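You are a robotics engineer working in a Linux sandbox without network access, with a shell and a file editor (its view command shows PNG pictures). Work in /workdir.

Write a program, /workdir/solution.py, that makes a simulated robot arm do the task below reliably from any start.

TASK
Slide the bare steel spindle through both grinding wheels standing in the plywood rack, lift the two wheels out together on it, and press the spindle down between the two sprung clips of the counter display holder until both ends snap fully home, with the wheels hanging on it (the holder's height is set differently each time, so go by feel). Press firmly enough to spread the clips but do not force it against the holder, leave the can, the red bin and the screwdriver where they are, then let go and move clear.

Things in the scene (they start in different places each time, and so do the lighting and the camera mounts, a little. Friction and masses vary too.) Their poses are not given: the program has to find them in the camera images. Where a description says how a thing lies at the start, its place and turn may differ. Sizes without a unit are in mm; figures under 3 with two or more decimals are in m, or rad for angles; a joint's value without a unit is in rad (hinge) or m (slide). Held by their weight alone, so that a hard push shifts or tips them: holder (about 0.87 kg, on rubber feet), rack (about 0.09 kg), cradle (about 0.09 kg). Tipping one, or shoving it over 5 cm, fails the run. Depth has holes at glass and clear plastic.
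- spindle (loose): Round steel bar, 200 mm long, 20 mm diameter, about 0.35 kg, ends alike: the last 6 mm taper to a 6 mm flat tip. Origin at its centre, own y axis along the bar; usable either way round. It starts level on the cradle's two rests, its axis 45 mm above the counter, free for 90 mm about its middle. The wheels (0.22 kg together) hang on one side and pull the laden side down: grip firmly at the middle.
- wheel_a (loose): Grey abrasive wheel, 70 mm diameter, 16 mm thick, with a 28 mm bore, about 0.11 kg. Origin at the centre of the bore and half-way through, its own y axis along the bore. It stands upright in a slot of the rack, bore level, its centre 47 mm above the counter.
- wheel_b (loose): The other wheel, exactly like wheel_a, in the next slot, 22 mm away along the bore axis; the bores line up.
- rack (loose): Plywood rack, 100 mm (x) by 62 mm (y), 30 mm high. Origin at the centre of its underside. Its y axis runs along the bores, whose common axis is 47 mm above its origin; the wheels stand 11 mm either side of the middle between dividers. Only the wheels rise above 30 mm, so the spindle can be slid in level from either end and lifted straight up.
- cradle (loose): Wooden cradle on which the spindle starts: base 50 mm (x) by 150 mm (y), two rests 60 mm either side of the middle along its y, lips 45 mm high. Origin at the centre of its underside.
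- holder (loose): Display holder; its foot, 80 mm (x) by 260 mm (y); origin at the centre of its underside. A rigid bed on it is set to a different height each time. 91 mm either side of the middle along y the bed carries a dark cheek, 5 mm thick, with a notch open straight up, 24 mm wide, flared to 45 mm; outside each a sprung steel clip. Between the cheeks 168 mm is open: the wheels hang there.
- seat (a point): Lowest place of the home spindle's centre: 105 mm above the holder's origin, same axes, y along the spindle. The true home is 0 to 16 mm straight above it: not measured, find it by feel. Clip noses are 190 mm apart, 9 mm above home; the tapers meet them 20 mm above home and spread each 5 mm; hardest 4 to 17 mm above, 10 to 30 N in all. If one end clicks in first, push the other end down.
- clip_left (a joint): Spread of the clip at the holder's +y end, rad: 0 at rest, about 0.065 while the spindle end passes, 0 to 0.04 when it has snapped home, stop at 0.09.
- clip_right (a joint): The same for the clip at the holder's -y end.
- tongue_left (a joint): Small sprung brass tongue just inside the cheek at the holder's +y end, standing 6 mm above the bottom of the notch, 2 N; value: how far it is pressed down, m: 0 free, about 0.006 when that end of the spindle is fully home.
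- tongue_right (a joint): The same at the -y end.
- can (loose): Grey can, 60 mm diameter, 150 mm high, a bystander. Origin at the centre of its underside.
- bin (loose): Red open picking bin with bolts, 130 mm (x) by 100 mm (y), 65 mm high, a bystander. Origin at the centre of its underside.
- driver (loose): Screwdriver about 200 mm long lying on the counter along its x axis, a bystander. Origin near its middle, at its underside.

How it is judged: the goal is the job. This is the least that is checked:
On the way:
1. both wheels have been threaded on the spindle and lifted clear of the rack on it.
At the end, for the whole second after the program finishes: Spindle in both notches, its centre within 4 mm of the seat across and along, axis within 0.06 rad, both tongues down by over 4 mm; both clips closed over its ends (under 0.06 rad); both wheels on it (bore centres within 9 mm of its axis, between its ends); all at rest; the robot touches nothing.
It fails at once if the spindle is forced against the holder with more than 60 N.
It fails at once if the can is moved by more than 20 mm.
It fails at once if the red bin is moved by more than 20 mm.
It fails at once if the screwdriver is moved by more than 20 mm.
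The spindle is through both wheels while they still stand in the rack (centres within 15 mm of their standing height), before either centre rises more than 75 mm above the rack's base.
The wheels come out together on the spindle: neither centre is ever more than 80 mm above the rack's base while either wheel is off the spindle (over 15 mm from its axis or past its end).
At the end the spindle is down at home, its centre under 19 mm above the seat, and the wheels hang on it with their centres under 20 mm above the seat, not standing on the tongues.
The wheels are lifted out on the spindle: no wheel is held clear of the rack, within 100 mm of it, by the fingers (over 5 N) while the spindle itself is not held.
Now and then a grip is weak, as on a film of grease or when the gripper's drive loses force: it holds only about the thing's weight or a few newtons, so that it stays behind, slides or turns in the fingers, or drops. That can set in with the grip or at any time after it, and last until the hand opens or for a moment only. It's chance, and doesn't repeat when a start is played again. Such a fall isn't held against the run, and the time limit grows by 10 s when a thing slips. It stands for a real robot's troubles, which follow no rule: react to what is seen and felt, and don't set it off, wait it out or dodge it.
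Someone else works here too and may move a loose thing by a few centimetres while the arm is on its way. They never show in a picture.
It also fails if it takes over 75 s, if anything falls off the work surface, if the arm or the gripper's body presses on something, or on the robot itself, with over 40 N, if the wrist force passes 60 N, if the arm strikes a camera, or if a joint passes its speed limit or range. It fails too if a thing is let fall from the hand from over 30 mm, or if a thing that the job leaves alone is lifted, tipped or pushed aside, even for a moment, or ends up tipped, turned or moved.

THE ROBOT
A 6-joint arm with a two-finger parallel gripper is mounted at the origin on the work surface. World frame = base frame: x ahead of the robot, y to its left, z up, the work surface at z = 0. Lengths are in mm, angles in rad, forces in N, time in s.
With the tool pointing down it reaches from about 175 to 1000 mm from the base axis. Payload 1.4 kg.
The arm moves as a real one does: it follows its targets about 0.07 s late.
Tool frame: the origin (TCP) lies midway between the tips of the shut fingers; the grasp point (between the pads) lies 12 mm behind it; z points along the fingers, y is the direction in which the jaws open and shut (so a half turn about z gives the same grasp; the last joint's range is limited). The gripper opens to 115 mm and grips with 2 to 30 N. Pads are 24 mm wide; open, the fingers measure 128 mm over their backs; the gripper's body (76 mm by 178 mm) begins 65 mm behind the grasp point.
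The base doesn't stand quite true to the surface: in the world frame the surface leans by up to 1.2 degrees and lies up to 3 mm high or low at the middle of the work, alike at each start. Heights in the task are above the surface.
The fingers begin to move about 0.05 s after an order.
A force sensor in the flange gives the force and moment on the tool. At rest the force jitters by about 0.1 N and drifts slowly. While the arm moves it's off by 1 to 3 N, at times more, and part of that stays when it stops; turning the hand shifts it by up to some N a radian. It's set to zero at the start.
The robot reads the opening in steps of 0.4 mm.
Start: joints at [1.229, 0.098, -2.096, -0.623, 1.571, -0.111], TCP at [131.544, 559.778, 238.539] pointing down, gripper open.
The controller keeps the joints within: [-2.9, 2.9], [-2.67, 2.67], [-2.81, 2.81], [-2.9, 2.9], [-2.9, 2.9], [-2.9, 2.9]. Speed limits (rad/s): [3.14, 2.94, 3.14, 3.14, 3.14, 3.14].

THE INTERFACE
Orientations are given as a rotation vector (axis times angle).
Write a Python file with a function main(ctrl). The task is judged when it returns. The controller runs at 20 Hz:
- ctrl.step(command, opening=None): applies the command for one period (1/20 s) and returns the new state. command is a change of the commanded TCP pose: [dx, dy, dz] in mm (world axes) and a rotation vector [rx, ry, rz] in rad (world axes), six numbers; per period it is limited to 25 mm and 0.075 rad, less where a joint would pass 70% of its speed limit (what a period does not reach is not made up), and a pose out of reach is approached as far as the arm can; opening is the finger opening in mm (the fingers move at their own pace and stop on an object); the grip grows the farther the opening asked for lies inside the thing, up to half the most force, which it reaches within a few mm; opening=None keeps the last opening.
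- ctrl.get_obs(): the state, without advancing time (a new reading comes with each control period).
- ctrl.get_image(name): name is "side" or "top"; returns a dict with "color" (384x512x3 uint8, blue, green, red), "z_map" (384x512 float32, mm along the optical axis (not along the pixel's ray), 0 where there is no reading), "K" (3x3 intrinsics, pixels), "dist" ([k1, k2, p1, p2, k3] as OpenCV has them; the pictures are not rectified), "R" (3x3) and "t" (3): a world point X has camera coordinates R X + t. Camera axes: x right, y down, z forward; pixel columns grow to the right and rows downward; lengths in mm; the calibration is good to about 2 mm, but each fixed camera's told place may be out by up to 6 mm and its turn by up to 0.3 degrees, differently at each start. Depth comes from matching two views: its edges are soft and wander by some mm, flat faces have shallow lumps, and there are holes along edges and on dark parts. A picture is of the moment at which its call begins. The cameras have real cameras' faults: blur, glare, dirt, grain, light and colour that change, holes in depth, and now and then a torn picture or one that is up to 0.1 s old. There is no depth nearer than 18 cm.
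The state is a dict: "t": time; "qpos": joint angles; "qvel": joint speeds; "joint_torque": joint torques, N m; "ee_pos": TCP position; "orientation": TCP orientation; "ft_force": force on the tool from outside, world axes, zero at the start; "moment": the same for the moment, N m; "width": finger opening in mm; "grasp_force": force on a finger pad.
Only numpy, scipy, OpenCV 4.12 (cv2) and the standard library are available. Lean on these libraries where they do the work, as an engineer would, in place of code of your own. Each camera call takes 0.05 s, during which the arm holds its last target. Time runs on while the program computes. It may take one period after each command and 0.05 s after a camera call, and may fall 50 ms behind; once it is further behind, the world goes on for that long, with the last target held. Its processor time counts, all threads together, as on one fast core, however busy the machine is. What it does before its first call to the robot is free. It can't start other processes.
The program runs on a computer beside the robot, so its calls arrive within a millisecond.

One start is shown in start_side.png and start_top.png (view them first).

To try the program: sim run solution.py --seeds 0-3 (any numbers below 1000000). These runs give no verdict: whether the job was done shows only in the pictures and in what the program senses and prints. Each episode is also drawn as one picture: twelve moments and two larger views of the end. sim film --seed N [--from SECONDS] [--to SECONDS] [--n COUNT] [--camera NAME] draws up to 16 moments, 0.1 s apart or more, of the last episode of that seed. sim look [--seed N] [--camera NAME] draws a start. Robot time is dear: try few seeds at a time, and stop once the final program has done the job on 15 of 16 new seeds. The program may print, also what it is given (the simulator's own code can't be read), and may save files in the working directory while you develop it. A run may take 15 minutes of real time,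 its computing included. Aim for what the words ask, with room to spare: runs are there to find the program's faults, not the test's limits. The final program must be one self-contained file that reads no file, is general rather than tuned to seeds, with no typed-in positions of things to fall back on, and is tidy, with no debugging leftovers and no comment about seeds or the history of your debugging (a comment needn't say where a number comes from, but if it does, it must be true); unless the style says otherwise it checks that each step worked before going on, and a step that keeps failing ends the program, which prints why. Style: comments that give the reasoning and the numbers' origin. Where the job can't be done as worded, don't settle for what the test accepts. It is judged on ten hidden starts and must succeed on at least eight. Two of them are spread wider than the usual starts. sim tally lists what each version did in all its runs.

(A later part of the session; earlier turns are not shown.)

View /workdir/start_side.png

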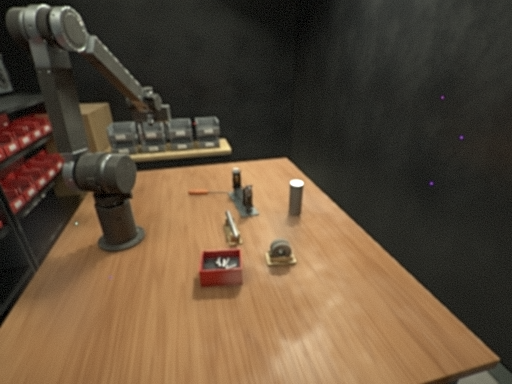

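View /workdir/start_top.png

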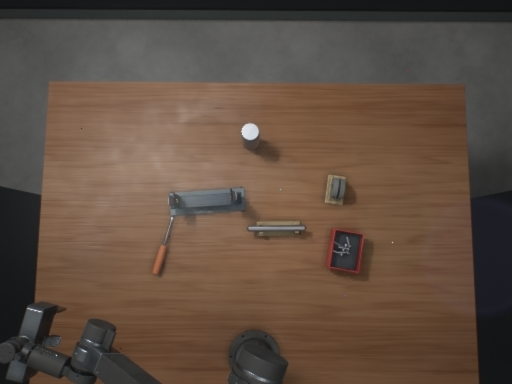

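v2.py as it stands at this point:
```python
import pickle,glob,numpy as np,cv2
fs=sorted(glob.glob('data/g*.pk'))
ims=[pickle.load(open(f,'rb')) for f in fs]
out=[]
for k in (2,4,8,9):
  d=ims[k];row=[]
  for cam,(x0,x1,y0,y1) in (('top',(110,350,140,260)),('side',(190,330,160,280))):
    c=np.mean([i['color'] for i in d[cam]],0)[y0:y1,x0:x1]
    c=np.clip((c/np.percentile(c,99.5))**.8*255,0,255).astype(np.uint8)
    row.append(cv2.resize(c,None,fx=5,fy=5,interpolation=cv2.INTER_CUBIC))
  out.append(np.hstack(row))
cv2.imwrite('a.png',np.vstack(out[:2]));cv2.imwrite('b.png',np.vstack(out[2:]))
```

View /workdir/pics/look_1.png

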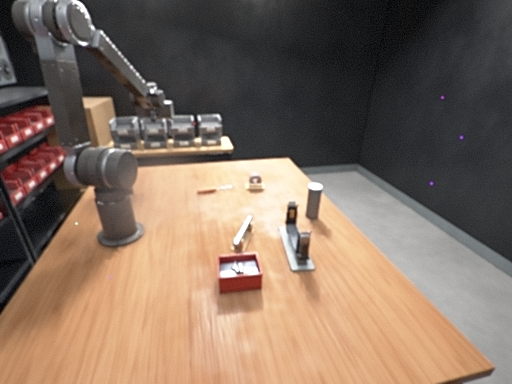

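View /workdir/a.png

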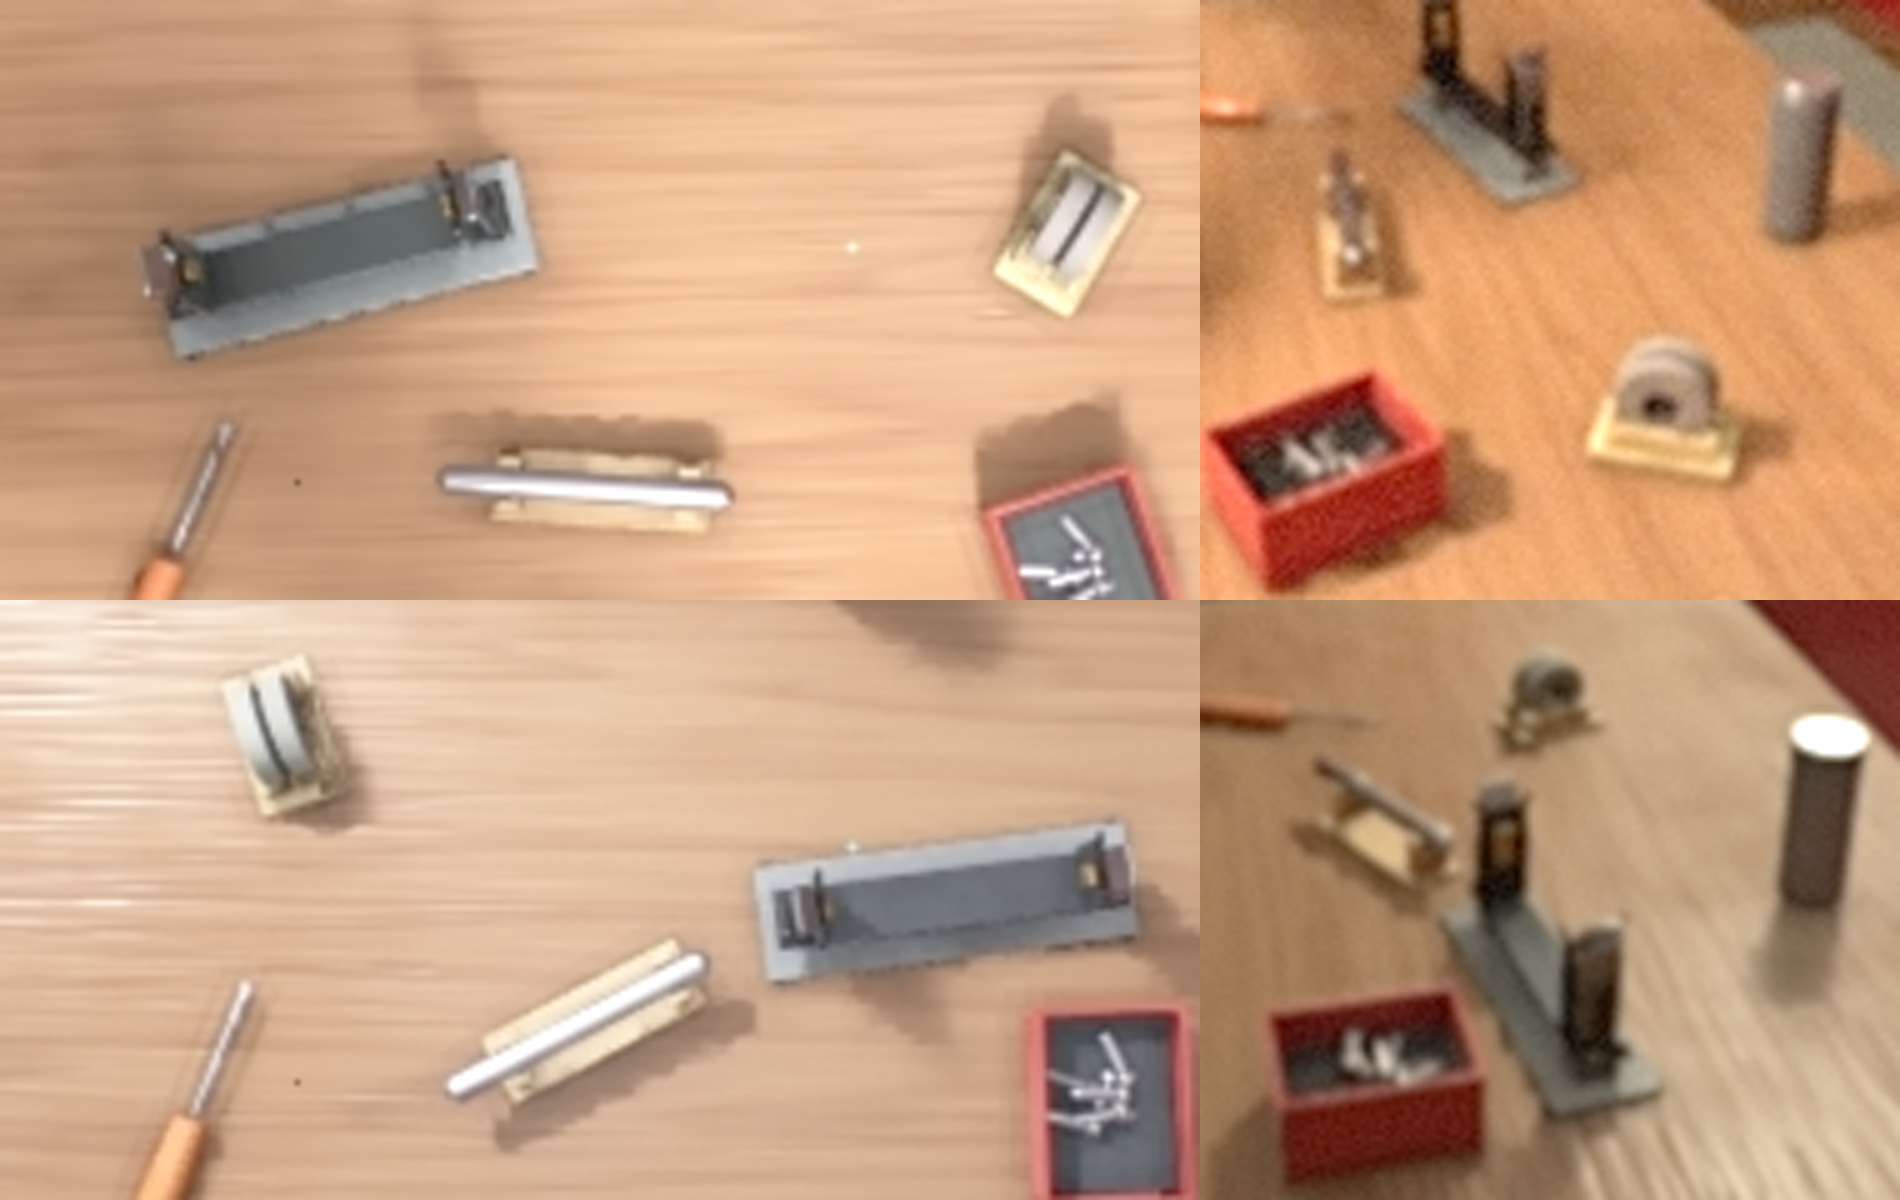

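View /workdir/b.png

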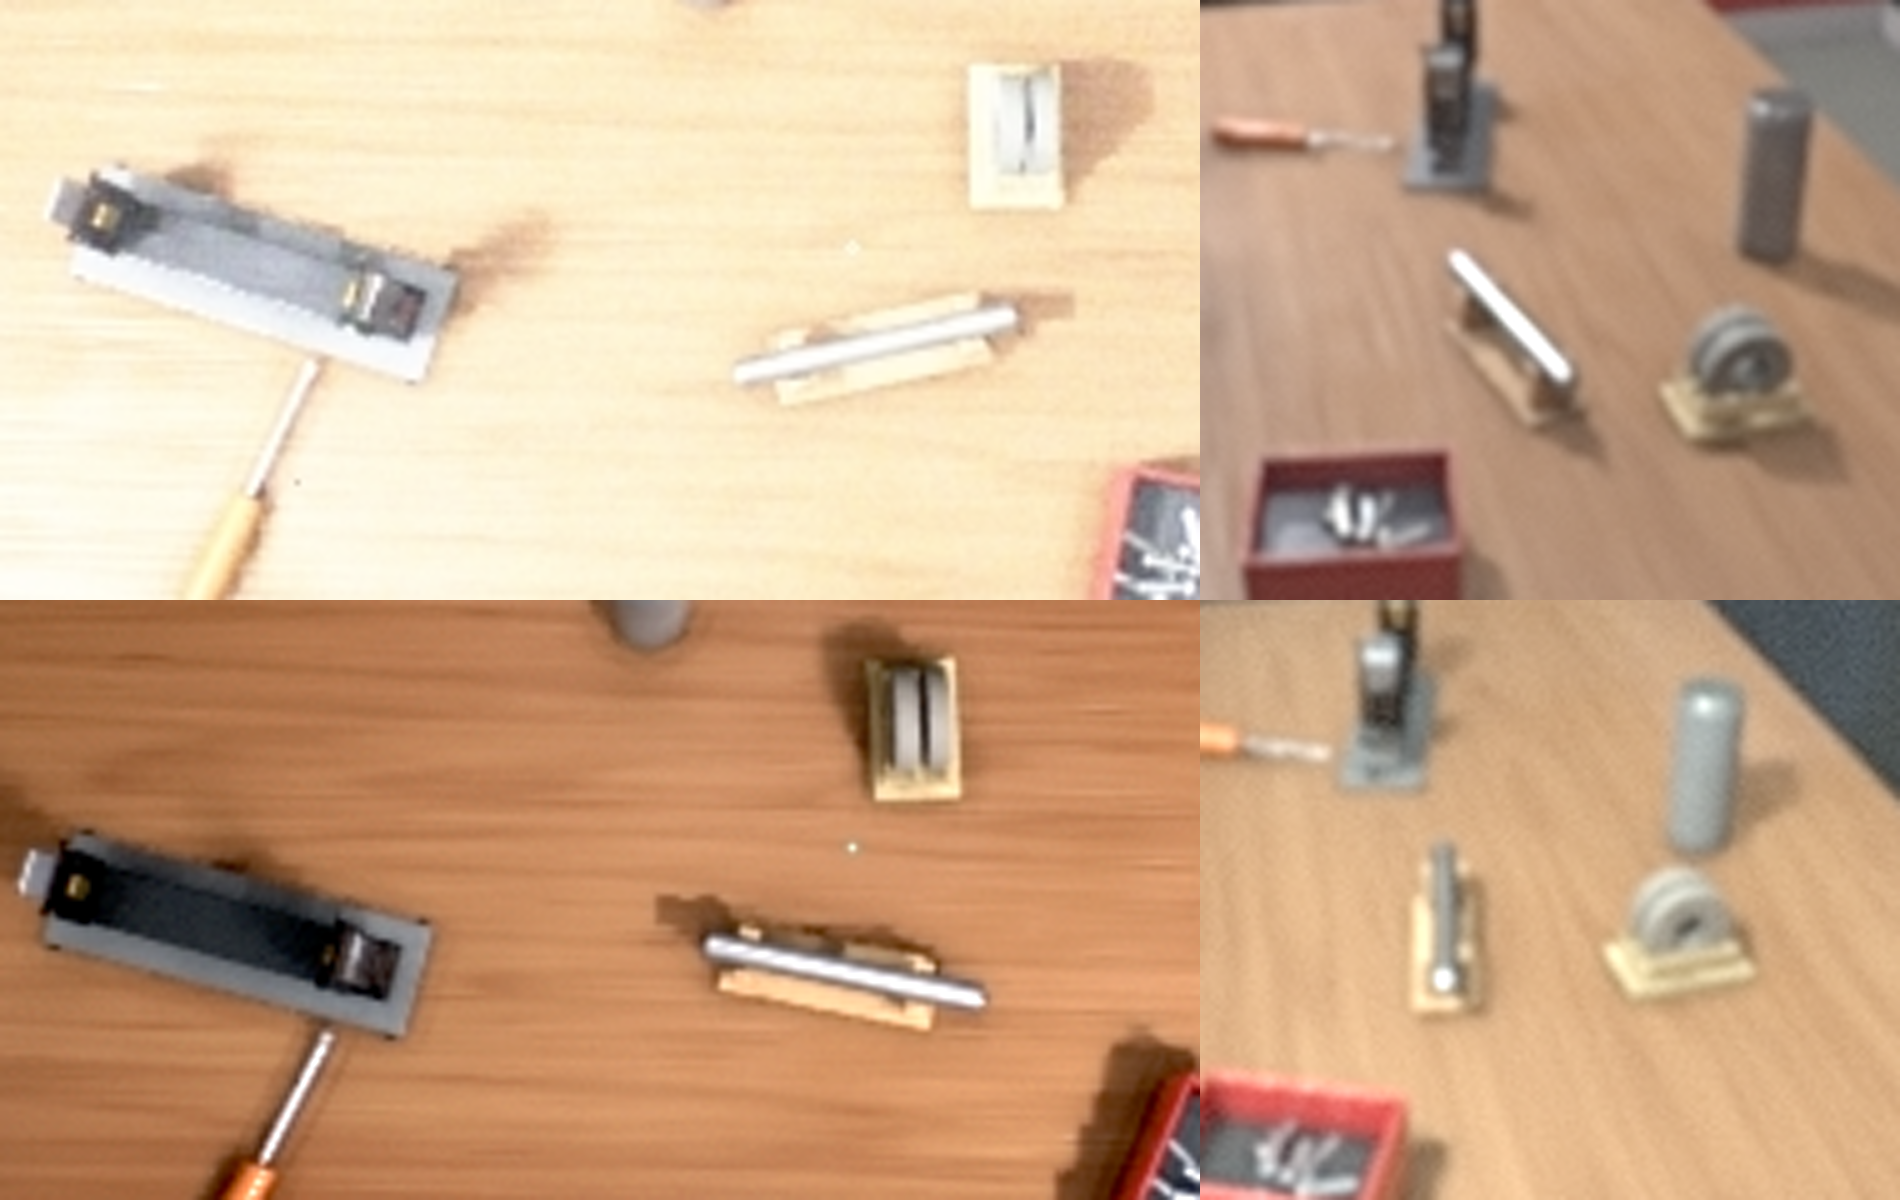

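```bash
cd /workdir; cat > v2.py <<'E'
import pickle,glob,numpy as np,cv2
fs=sorted(glob.glob('data/g*.pk'))
ims=[pickle.load(open(f,'rb')) for f in fs]
out=[]
for d in ims:
    c=np.mean([i['color'] for i in d['top']],0)[140:260,110:390]
    g=np.log((c[...,0]+3)/(c[...,2]+3)); m=np.median(g)
    g=np.clip((g-m)/(-m)*150+70,0,255).astype(np.uint8)
    out.append(cv2.resize(g,None,fx=3.3,fy=3.3,interpolation=cv2.INTER_CUBIC))
cv2.imwrite('a.png',np.vstack([np.hstack(out[i*2:i*2+2]) for i in range(5)]))
E
python3 v2.py
cat > e1.py <<'E'
import numpy as np, pickle, time
from scipy.spatial.transform import Rotation as Ro
def main(ctrl):
    o=ctrl.get_obs(); p=o['ee_pos'].copy(); R=Ro.from_rotvec(o['orientation']); out=[]
    def snap():
        out.append({'obs':ctrl.get_obs(),'top':[ctrl.get_image('top') for i in range(4)],'side':[ctrl.get_image('side') for i in range(4)]})
    snap()
    for P,yaw,op in (((450,200,230),90,115),((500,0,230),90,50),((500,0,230),45,0),((500,0,230),0,50),((550,-250,230),90,50),((550,-250,230),60,50)):
        R2=Ro.from_euler('z',yaw,degrees=True)*Ro.from_euler('x',np.pi); d=np.array(P)-p; r=(R2*R.inv()).as_rotvec(); n=35
        s=np.linspace(0,1,n+1); s=s*s*(3-2*s)
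        for k in np.diff(s): o=ctrl.step(np.r_[d*k,r*k],op)
        for k in range(8):
            o=ctrl.step(np.zeros(6)); print(k,(o['ee_pos']-P).round(2),o['ft_force'].round(2),o['moment'].round(3),o['width'].__round__(1)) if k in(0,2,4,7) else 0
        print(o['qpos'].round(3),(Ro.from_rotvec(o['orientation'])*R2.inv()).as_rotvec().round(4))
        p=np.array(P,float);R=R2;snap()
    pickle.dump(out,open('data/e1_%d.pk'%(time.time_ns()%100000),'wb'))
E
sim run e1.py --seeds 2
```

View /workdir/a.png

```text
seed 2: stopped at 15.70 s: the program stopped with an error, or used up its computing time (15.7 s)
  peaks (forces smoothed over 0.04 s; joint_speed as a share of its limit): {'wrist_N': 0.75, 'joint_speed': 0.53}
  printed:
    Traceback (most recent call last):
      File "/workdir/e1.py", line 16, in main
        pickle.dump(out,open('data/e1_%d.pk'%(time.time_ns()%100000),'wb'))
        ~~~~~~~~~~~^^^^^^^^^^^^^^^^^^^^^^^^^^^^^^^^^^^^^^^^^^^^^^^^^^^^^^^^
    OSError: [Errno 27] File too large
    0 [-0.23 -0.72  0.46] [ 0.02 -0.11  0.04] [-0.033 -0.028 -0.004] 114.9
    2 [-0.05 -0.61  0.43] [0.01 0.44 0.17] [-0.008 -0.012  0.007] 114.9
    4 [-0.26 -0.08  0.45] [-0.07  0.26  0.45] [-0.002 -0.001  0.004] 114.9
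    7 [-0.36  0.21  0.46] [ 0.04  0.13 -0.25] [-0.005  0.005  0.001] 114.9
    [ 0.288 -0.08  -2.298 -0.648  1.572 -1.283] [ 0.0012 -0.0001  0.0004]
    0 [0.   0.11 0.33] [ 0.16  0.25 -0.12] [-0.02   0.006  0.009] 49.9
    2 [0.03 0.01 0.35] [ 0.6   0.35 -0.36] [-0.004  0.007  0.004] 49.9
    4 [0.03 0.01 0.35] [ 0.14  0.68 -0.16] [0.001 0.005 0.007] 49.9
    7 [0.05 0.01 0.37] [ 0.58  0.28 -0.11] [-0.004  0.003 -0.   ] 49.9
    [-0.129 -0.06  -2.28  -0.649  1.572 -1.699] [ 0.0012  0.0001 -0.0001]
    0 [0.31 0.16 0.57] [-0.8  -0.52  0.09] [-0.001 -0.019 -0.021] 0.4
    2 [0.29 0.14 0.6 ] [-1.14 -0.58  0.21] [-0.001 -0.018 -0.018] 0.4
    4 [0.19 0.14 0.59] [-1.03 -0.59  0.19] [ 0.004 -0.009 -0.017] 0.4
    7 [0.1  0.14 0.54] [-1.14 -0.69 -0.03] [ 0.001 -0.007 -0.019] 0.4
    [-0.128 -0.06  -2.28  -0.65   1.572 -0.914] [ 0.0008 -0.001  -0.0001]
    0 [0.05 0.11 0.47] [-1.79 -0.85 -0.01] [-0.005 -0.018 -0.027] 49.9
    2 [0.05 0.12 0.47] [-1.8  -0.42 -0.4 ] [ 0.002 -0.019 -0.024] 49.9
    4 [0.05 0.13 0.47] [-1.65 -1.02  0.04] [-0.001 -0.023 -0.033] 49.9
    7 [0.05 0.13 0.47] [-1.83 -0.81  0.09] [-0.    -0.023 -0.023] 49.9
    [-0.128 -0.06  -2.281 -0.651  1.571 -0.128] [-0.0001 -0.0012 -0.0001]
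    0 [0.26 0.46 0.74] [0.2  0.11 0.35] [-0.031 -0.007  0.001] 49.9
    2 [0.18 0.37 0.61] [ 0.07 -0.14 -0.38] [0.007 0.009 0.004] 49.9
    4 [0.14 0.42 0.57] [-0.09 -0.04 -0.31] [-0.006  0.009  0.004] 49.9
    7 [0.1  0.47 0.52] [ 0.16  0.27 -0.12] [-0.003 -0.001 -0.   ] 49.9
    [-0.532  0.172 -2.032 -0.633  1.572 -2.104] [ 0.001  -0.0003  0.0005]
    0 [0.08 0.11 0.66] [-0.33 -0.09  0.  ] [-0.001 -0.011 -0.002] 49.9
    2 [0.12 0.09 0.69] [-0.07 -0.06 -0.01] [ 0.001 -0.006 -0.012] 49.9
    4 [0.14 0.08 0.71] [-0.54 -0.02  0.32] [-0.001 -0.009  0.005] 49.9
    7 [0.16 0.06 0.72] [-0.28 -0.01 -0.04] [ 0.002 -0.007 -0.008] 49.9
    [-0.533  0.172 -2.031 -0.633  1.572 -1.58 ] [ 0.0008 -0.001  -0.0001]
seed 2 drawn, picture: /workdir/pics/film_11_2.png
1 run
```

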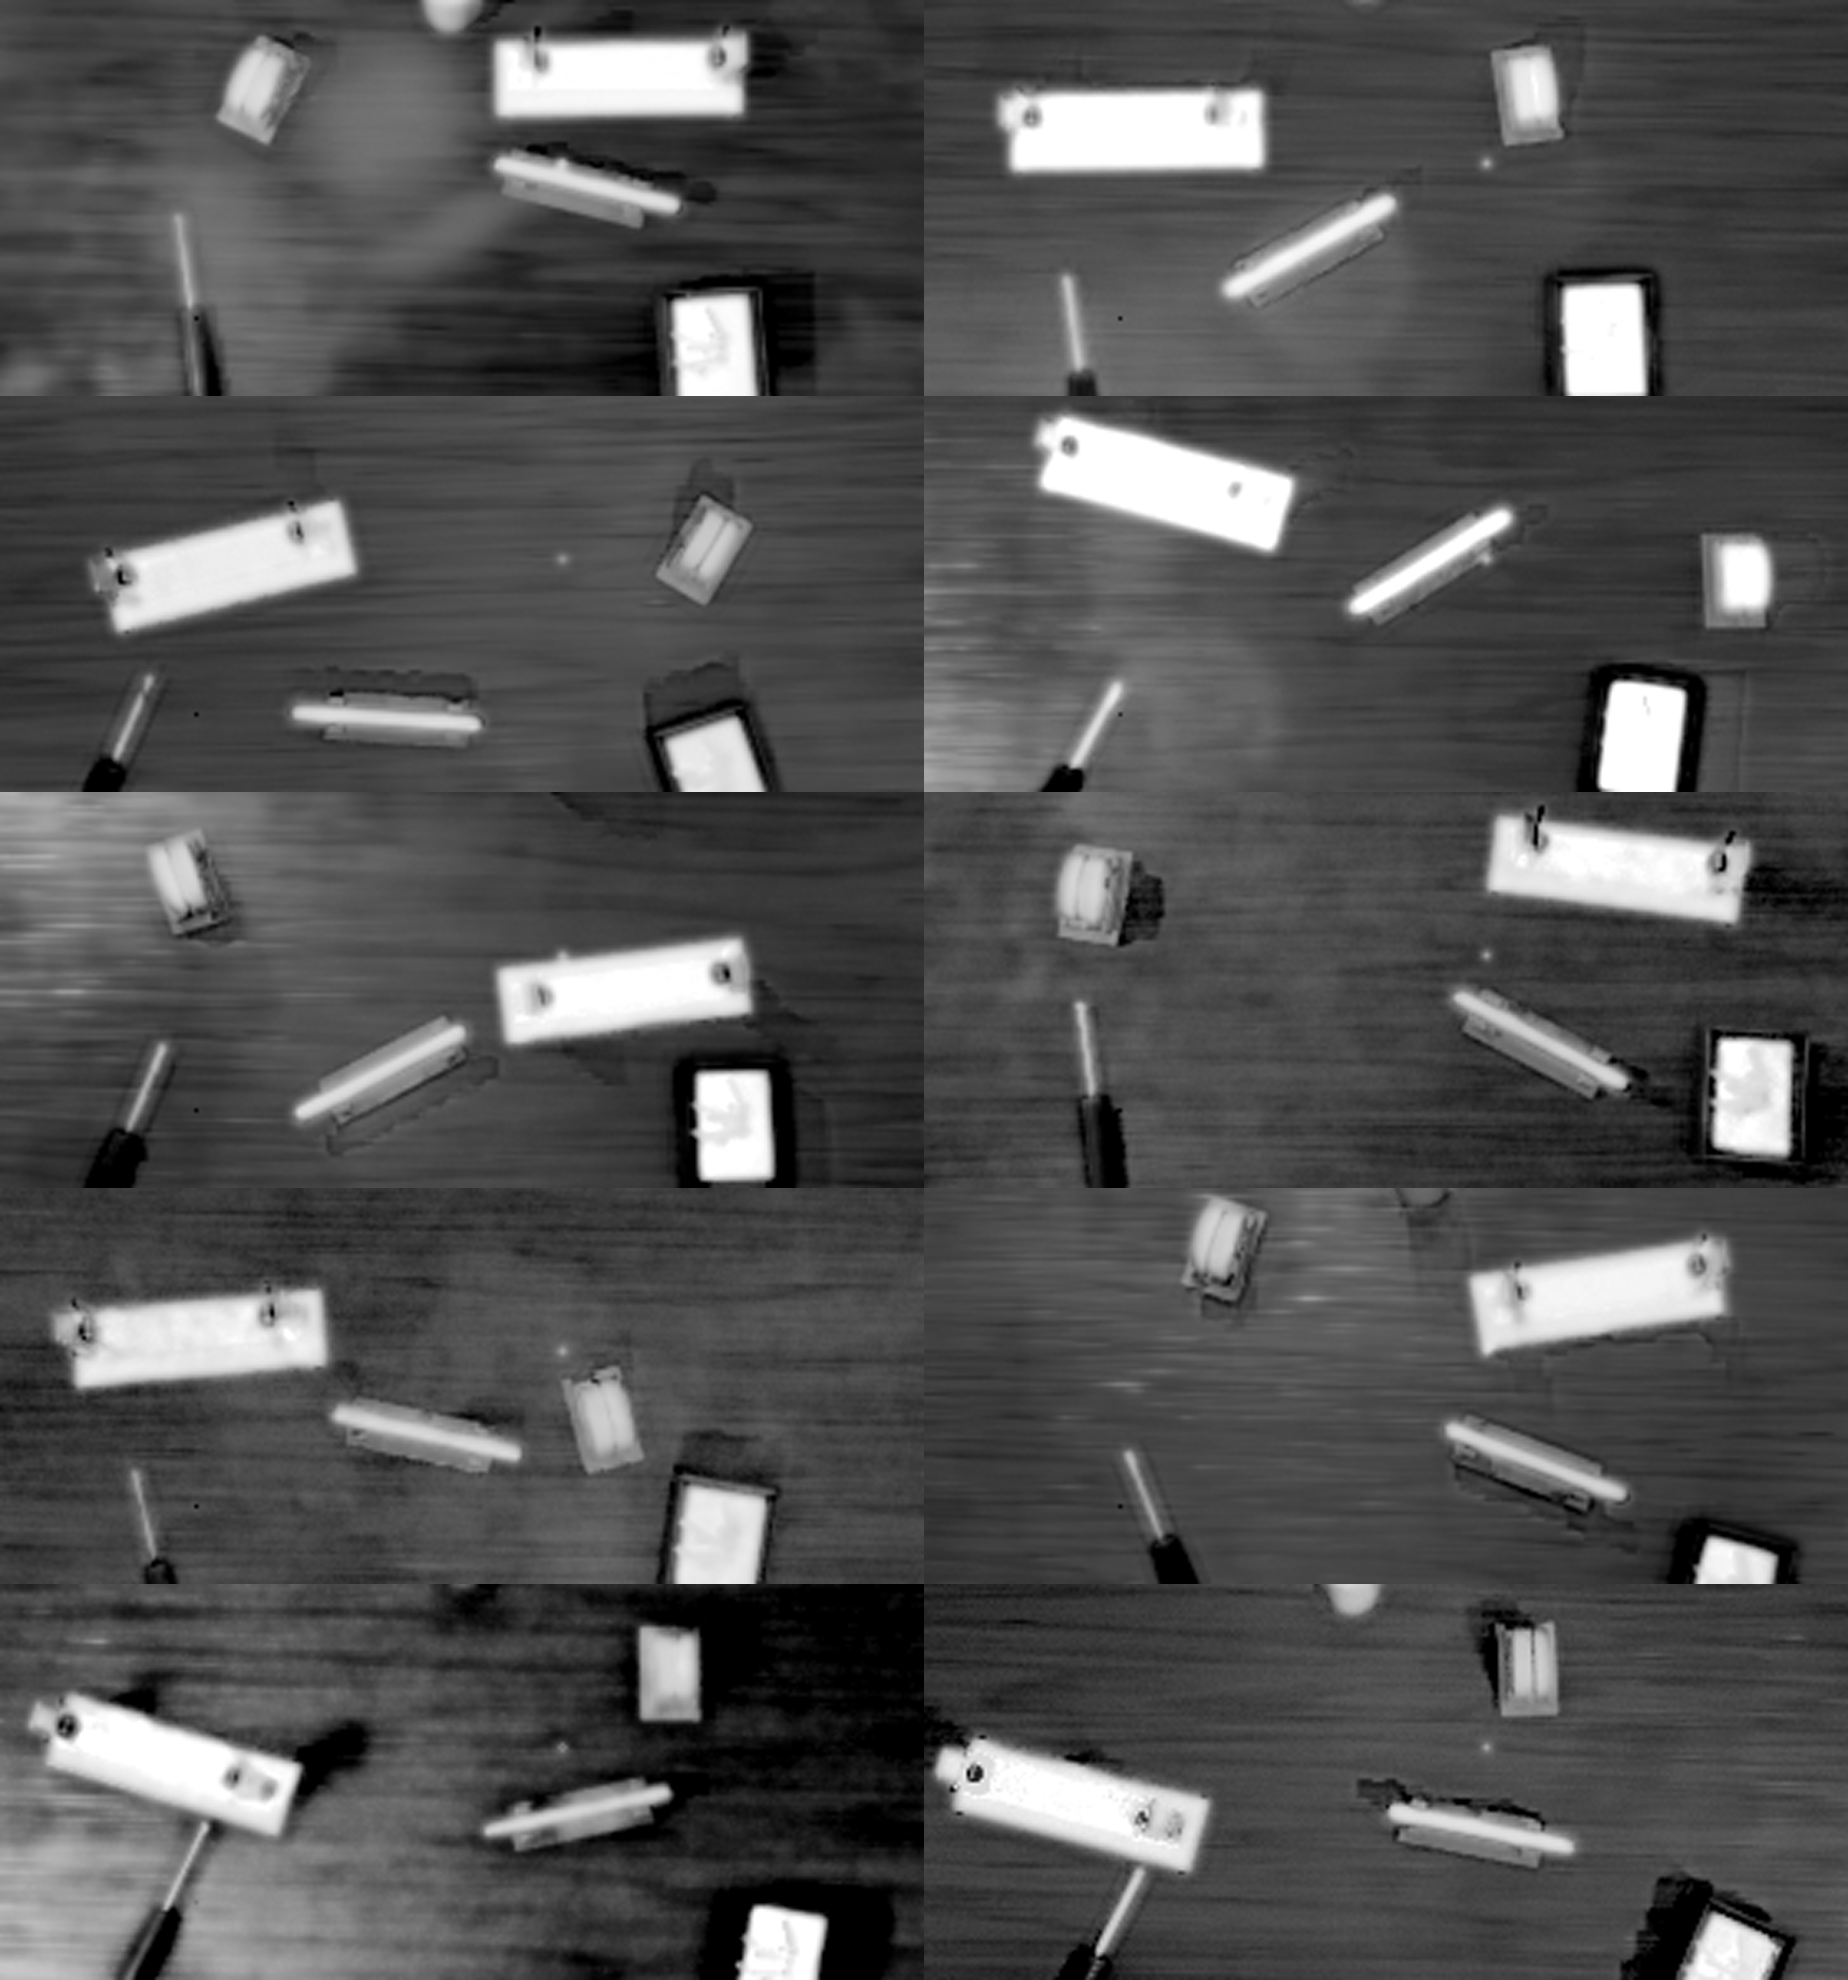

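```bash
cd /workdir; rm data/e1_*; python3 - <<'E'
s=open('e1.py').read()
s=s.replace("    pickle.dump(out,open('data/e1_%d.pk'%(time.time_ns()%100000),'wb'))","    for i,x in enumerate(out): pickle.dump(x,open('data/e1_%d.pk'%i,'wb'))").replace("k in(0,2,4,7)","0")
open('e1.py','w').write(s)
E
sim run e1.py --seeds 2 | tail -3; cat > v3.py <<'E'
import pickle,glob,numpy as np,cv2
out=[]
for k in range(1,7):
    d=pickle.load(open('data/e1_%d.pk'%k,'rb'));row=[]
    for cam,r in (('top',60),('side',45)):
        c=d[cam][0];K=c['K'];x=K@(c['R']@(d['obs']['ee_pos']+[0,0,70])+c['t']);u,v=(x[:2]/x[2]).astype(int)
        col=np.mean([i['color'] for i in d[cam]],0).astype(np.uint8)
        Z=np.array([c['z_map'] for c in d[cam]]);n=(Z>0).sum(0);z=Z.sum(0)/np.maximum(n,1)
        vv,uu=np.mgrid[:384,:512]
        W=(np.stack([(uu-K[0,2])/K[0,0]*z,(vv-K[1,2])/K[1,1]*z,z],-1)-c['t'])@c['R']
        h=cv2.applyColorMap(np.clip((W[...,2]-230)*255/300,0,255).astype(np.uint8),cv2.COLORMAP_TURBO);h[z==0]=0
        row+=[cv2.resize(i[v-r:v+r,u-r:u+r],(480,480),interpolation=cv2.INTER_CUBIC) for i in(col,h)]
    out.append(np.hstack(row))
cv2.imwrite('a.png',np.vstack([out[i] for i in (0,1,3,4)]))
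E
python3 v3.py
```

View /workdir/a.png

View /workdir/pics/film_11_2.png

```text
    [-0.533  0.172 -2.031 -0.633  1.572 -1.58 ] [ 0.0008 -0.001  -0.0001]
seed 2 drawn, picture: /workdir/pics/film_12_2.png
1 run
```

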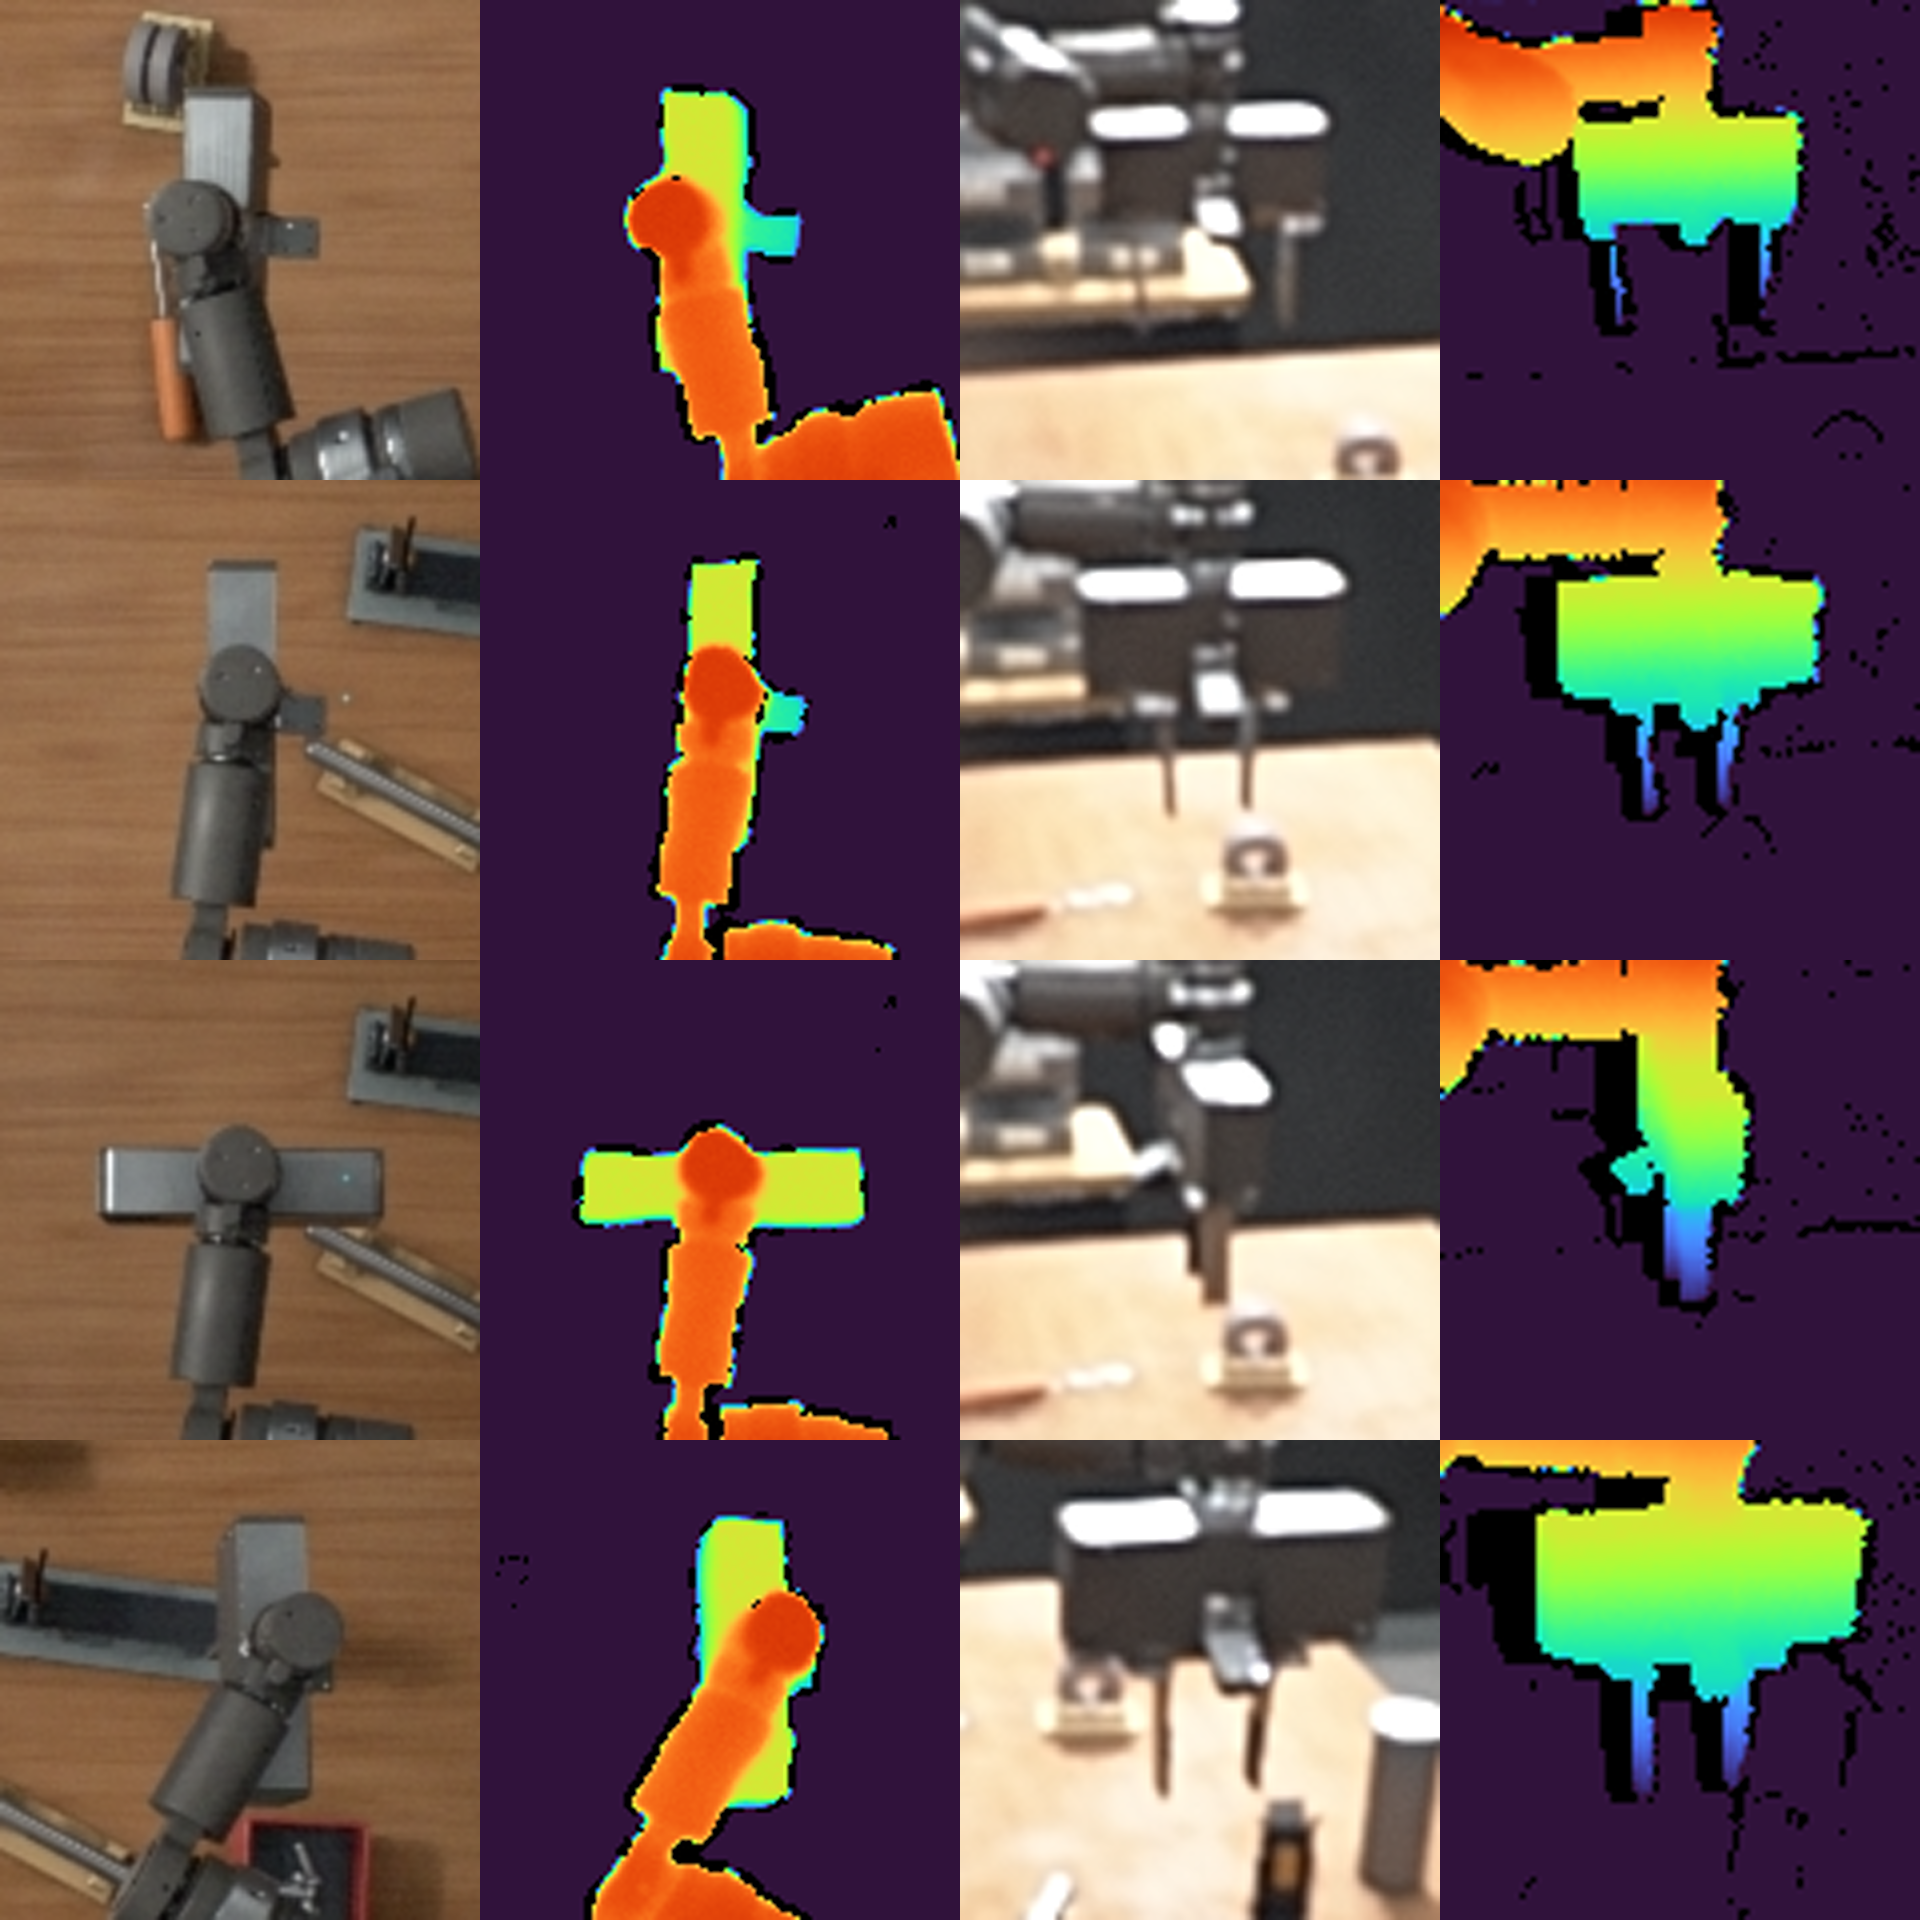

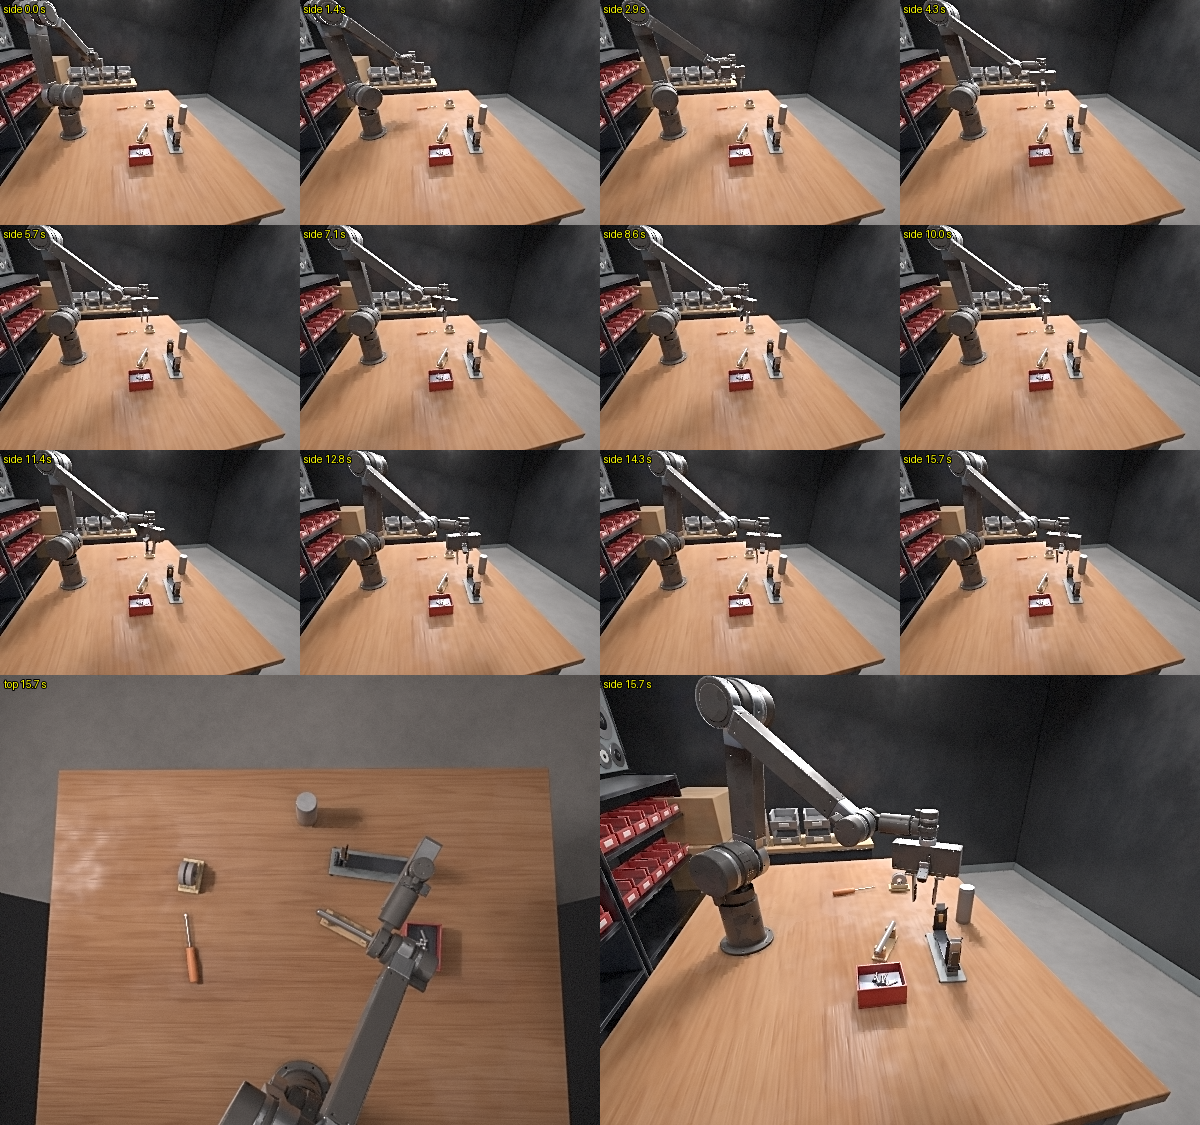

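```bash
cd /workdir; cat > v4.py <<'E'
import pickle,glob,numpy as np,cv2
from scipy.spatial.transform import Rotation as Ro
def cloud(d,cam):
    c=d[cam][0];K=c['K']
    Z=np.array([c['z_map'] for c in d[cam]]);n=(Z>0).sum(0);z=Z.sum(0)/np.maximum(n,1)
    vv,uu=np.mgrid[:384,:512]
    W=(np.stack([(uu-K[0,2])/K[0,0]*z,(vv-K[1,2])/K[1,1]*z,z],-1)-c['t'])@c['R']
    return W[n>=3]
def plot(sets,ax,lim,S=2.5):
    im=np.full((int((lim[3]-lim[2])*S),int((lim[1]-lim[0])*S),3),255,np.uint8)
    for g in range(-300,300,20):
        c=(150,)*3 if g%100==0 else (225,)*3
        cv2.line(im,(int((g-lim[0])*S),0),(int((g-lim[0])*S),2000),c);cv2.line(im,(0,int((lim[3]-g)*S)),(2000,int((lim[3]-g)*S)),c)
    for P,c in sets:
        u=((P[:,ax[0]]-lim[0])*S).astype(int);v=((lim[3]-P[:,ax[1]])*S).astype(int);m=(u>=0)&(v>=0)&(u<im.shape[1])&(v<im.shape[0]);im[v[m],u[m]]=c
    return im
if __name__=='__main__':
  sets=[]
  for k in range(1,7):
    d=pickle.load(open('data/e1_%d.pk'%k,'rb'));o=d['obs']
    for cam,c in(('top',(0,0,255)),('side',(255,0,0))):
        P=Ro.from_rotvec(o['orientation']).inv().apply(cloud(d,cam)-o['ee_pos'])*[1,1,-1];P=P[(abs(P[:,:2])<130).all(1)&(P[:,2]>-10)];sets.append((P,c))
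        if cam=='top':
            m=(abs(P[:,0])<15)&(abs(P[:,1])>45)&(abs(P[:,1])<80)&(P[:,2]<185);print(np.median(P[m,2]),np.median(P[(np.hypot(P[:,0],P[:,1])<15)&(P[:,2]>200),2]))
  low=[(P[P[:,2]<180],c) for P,c in sets]
  cv2.imwrite('a.png',np.hstack([plot(sets,(0,2),(-130,130,-10,290)),plot(sets,(1,2),(-130,130,-10,290)),plot(low,(0,1),(-110,110,-150,150))]))
E
python3 v4.py
```

View /workdir/a.png

```text
172.76794805925778 257.38570985515685
172.224639559028 256.1000976696504
172.48297058804263 256.876388311391
172.22679885291896 256.97433428600016
172.67459571380437 256.67271193332334
172.99244148618536 256.4100105507526
```

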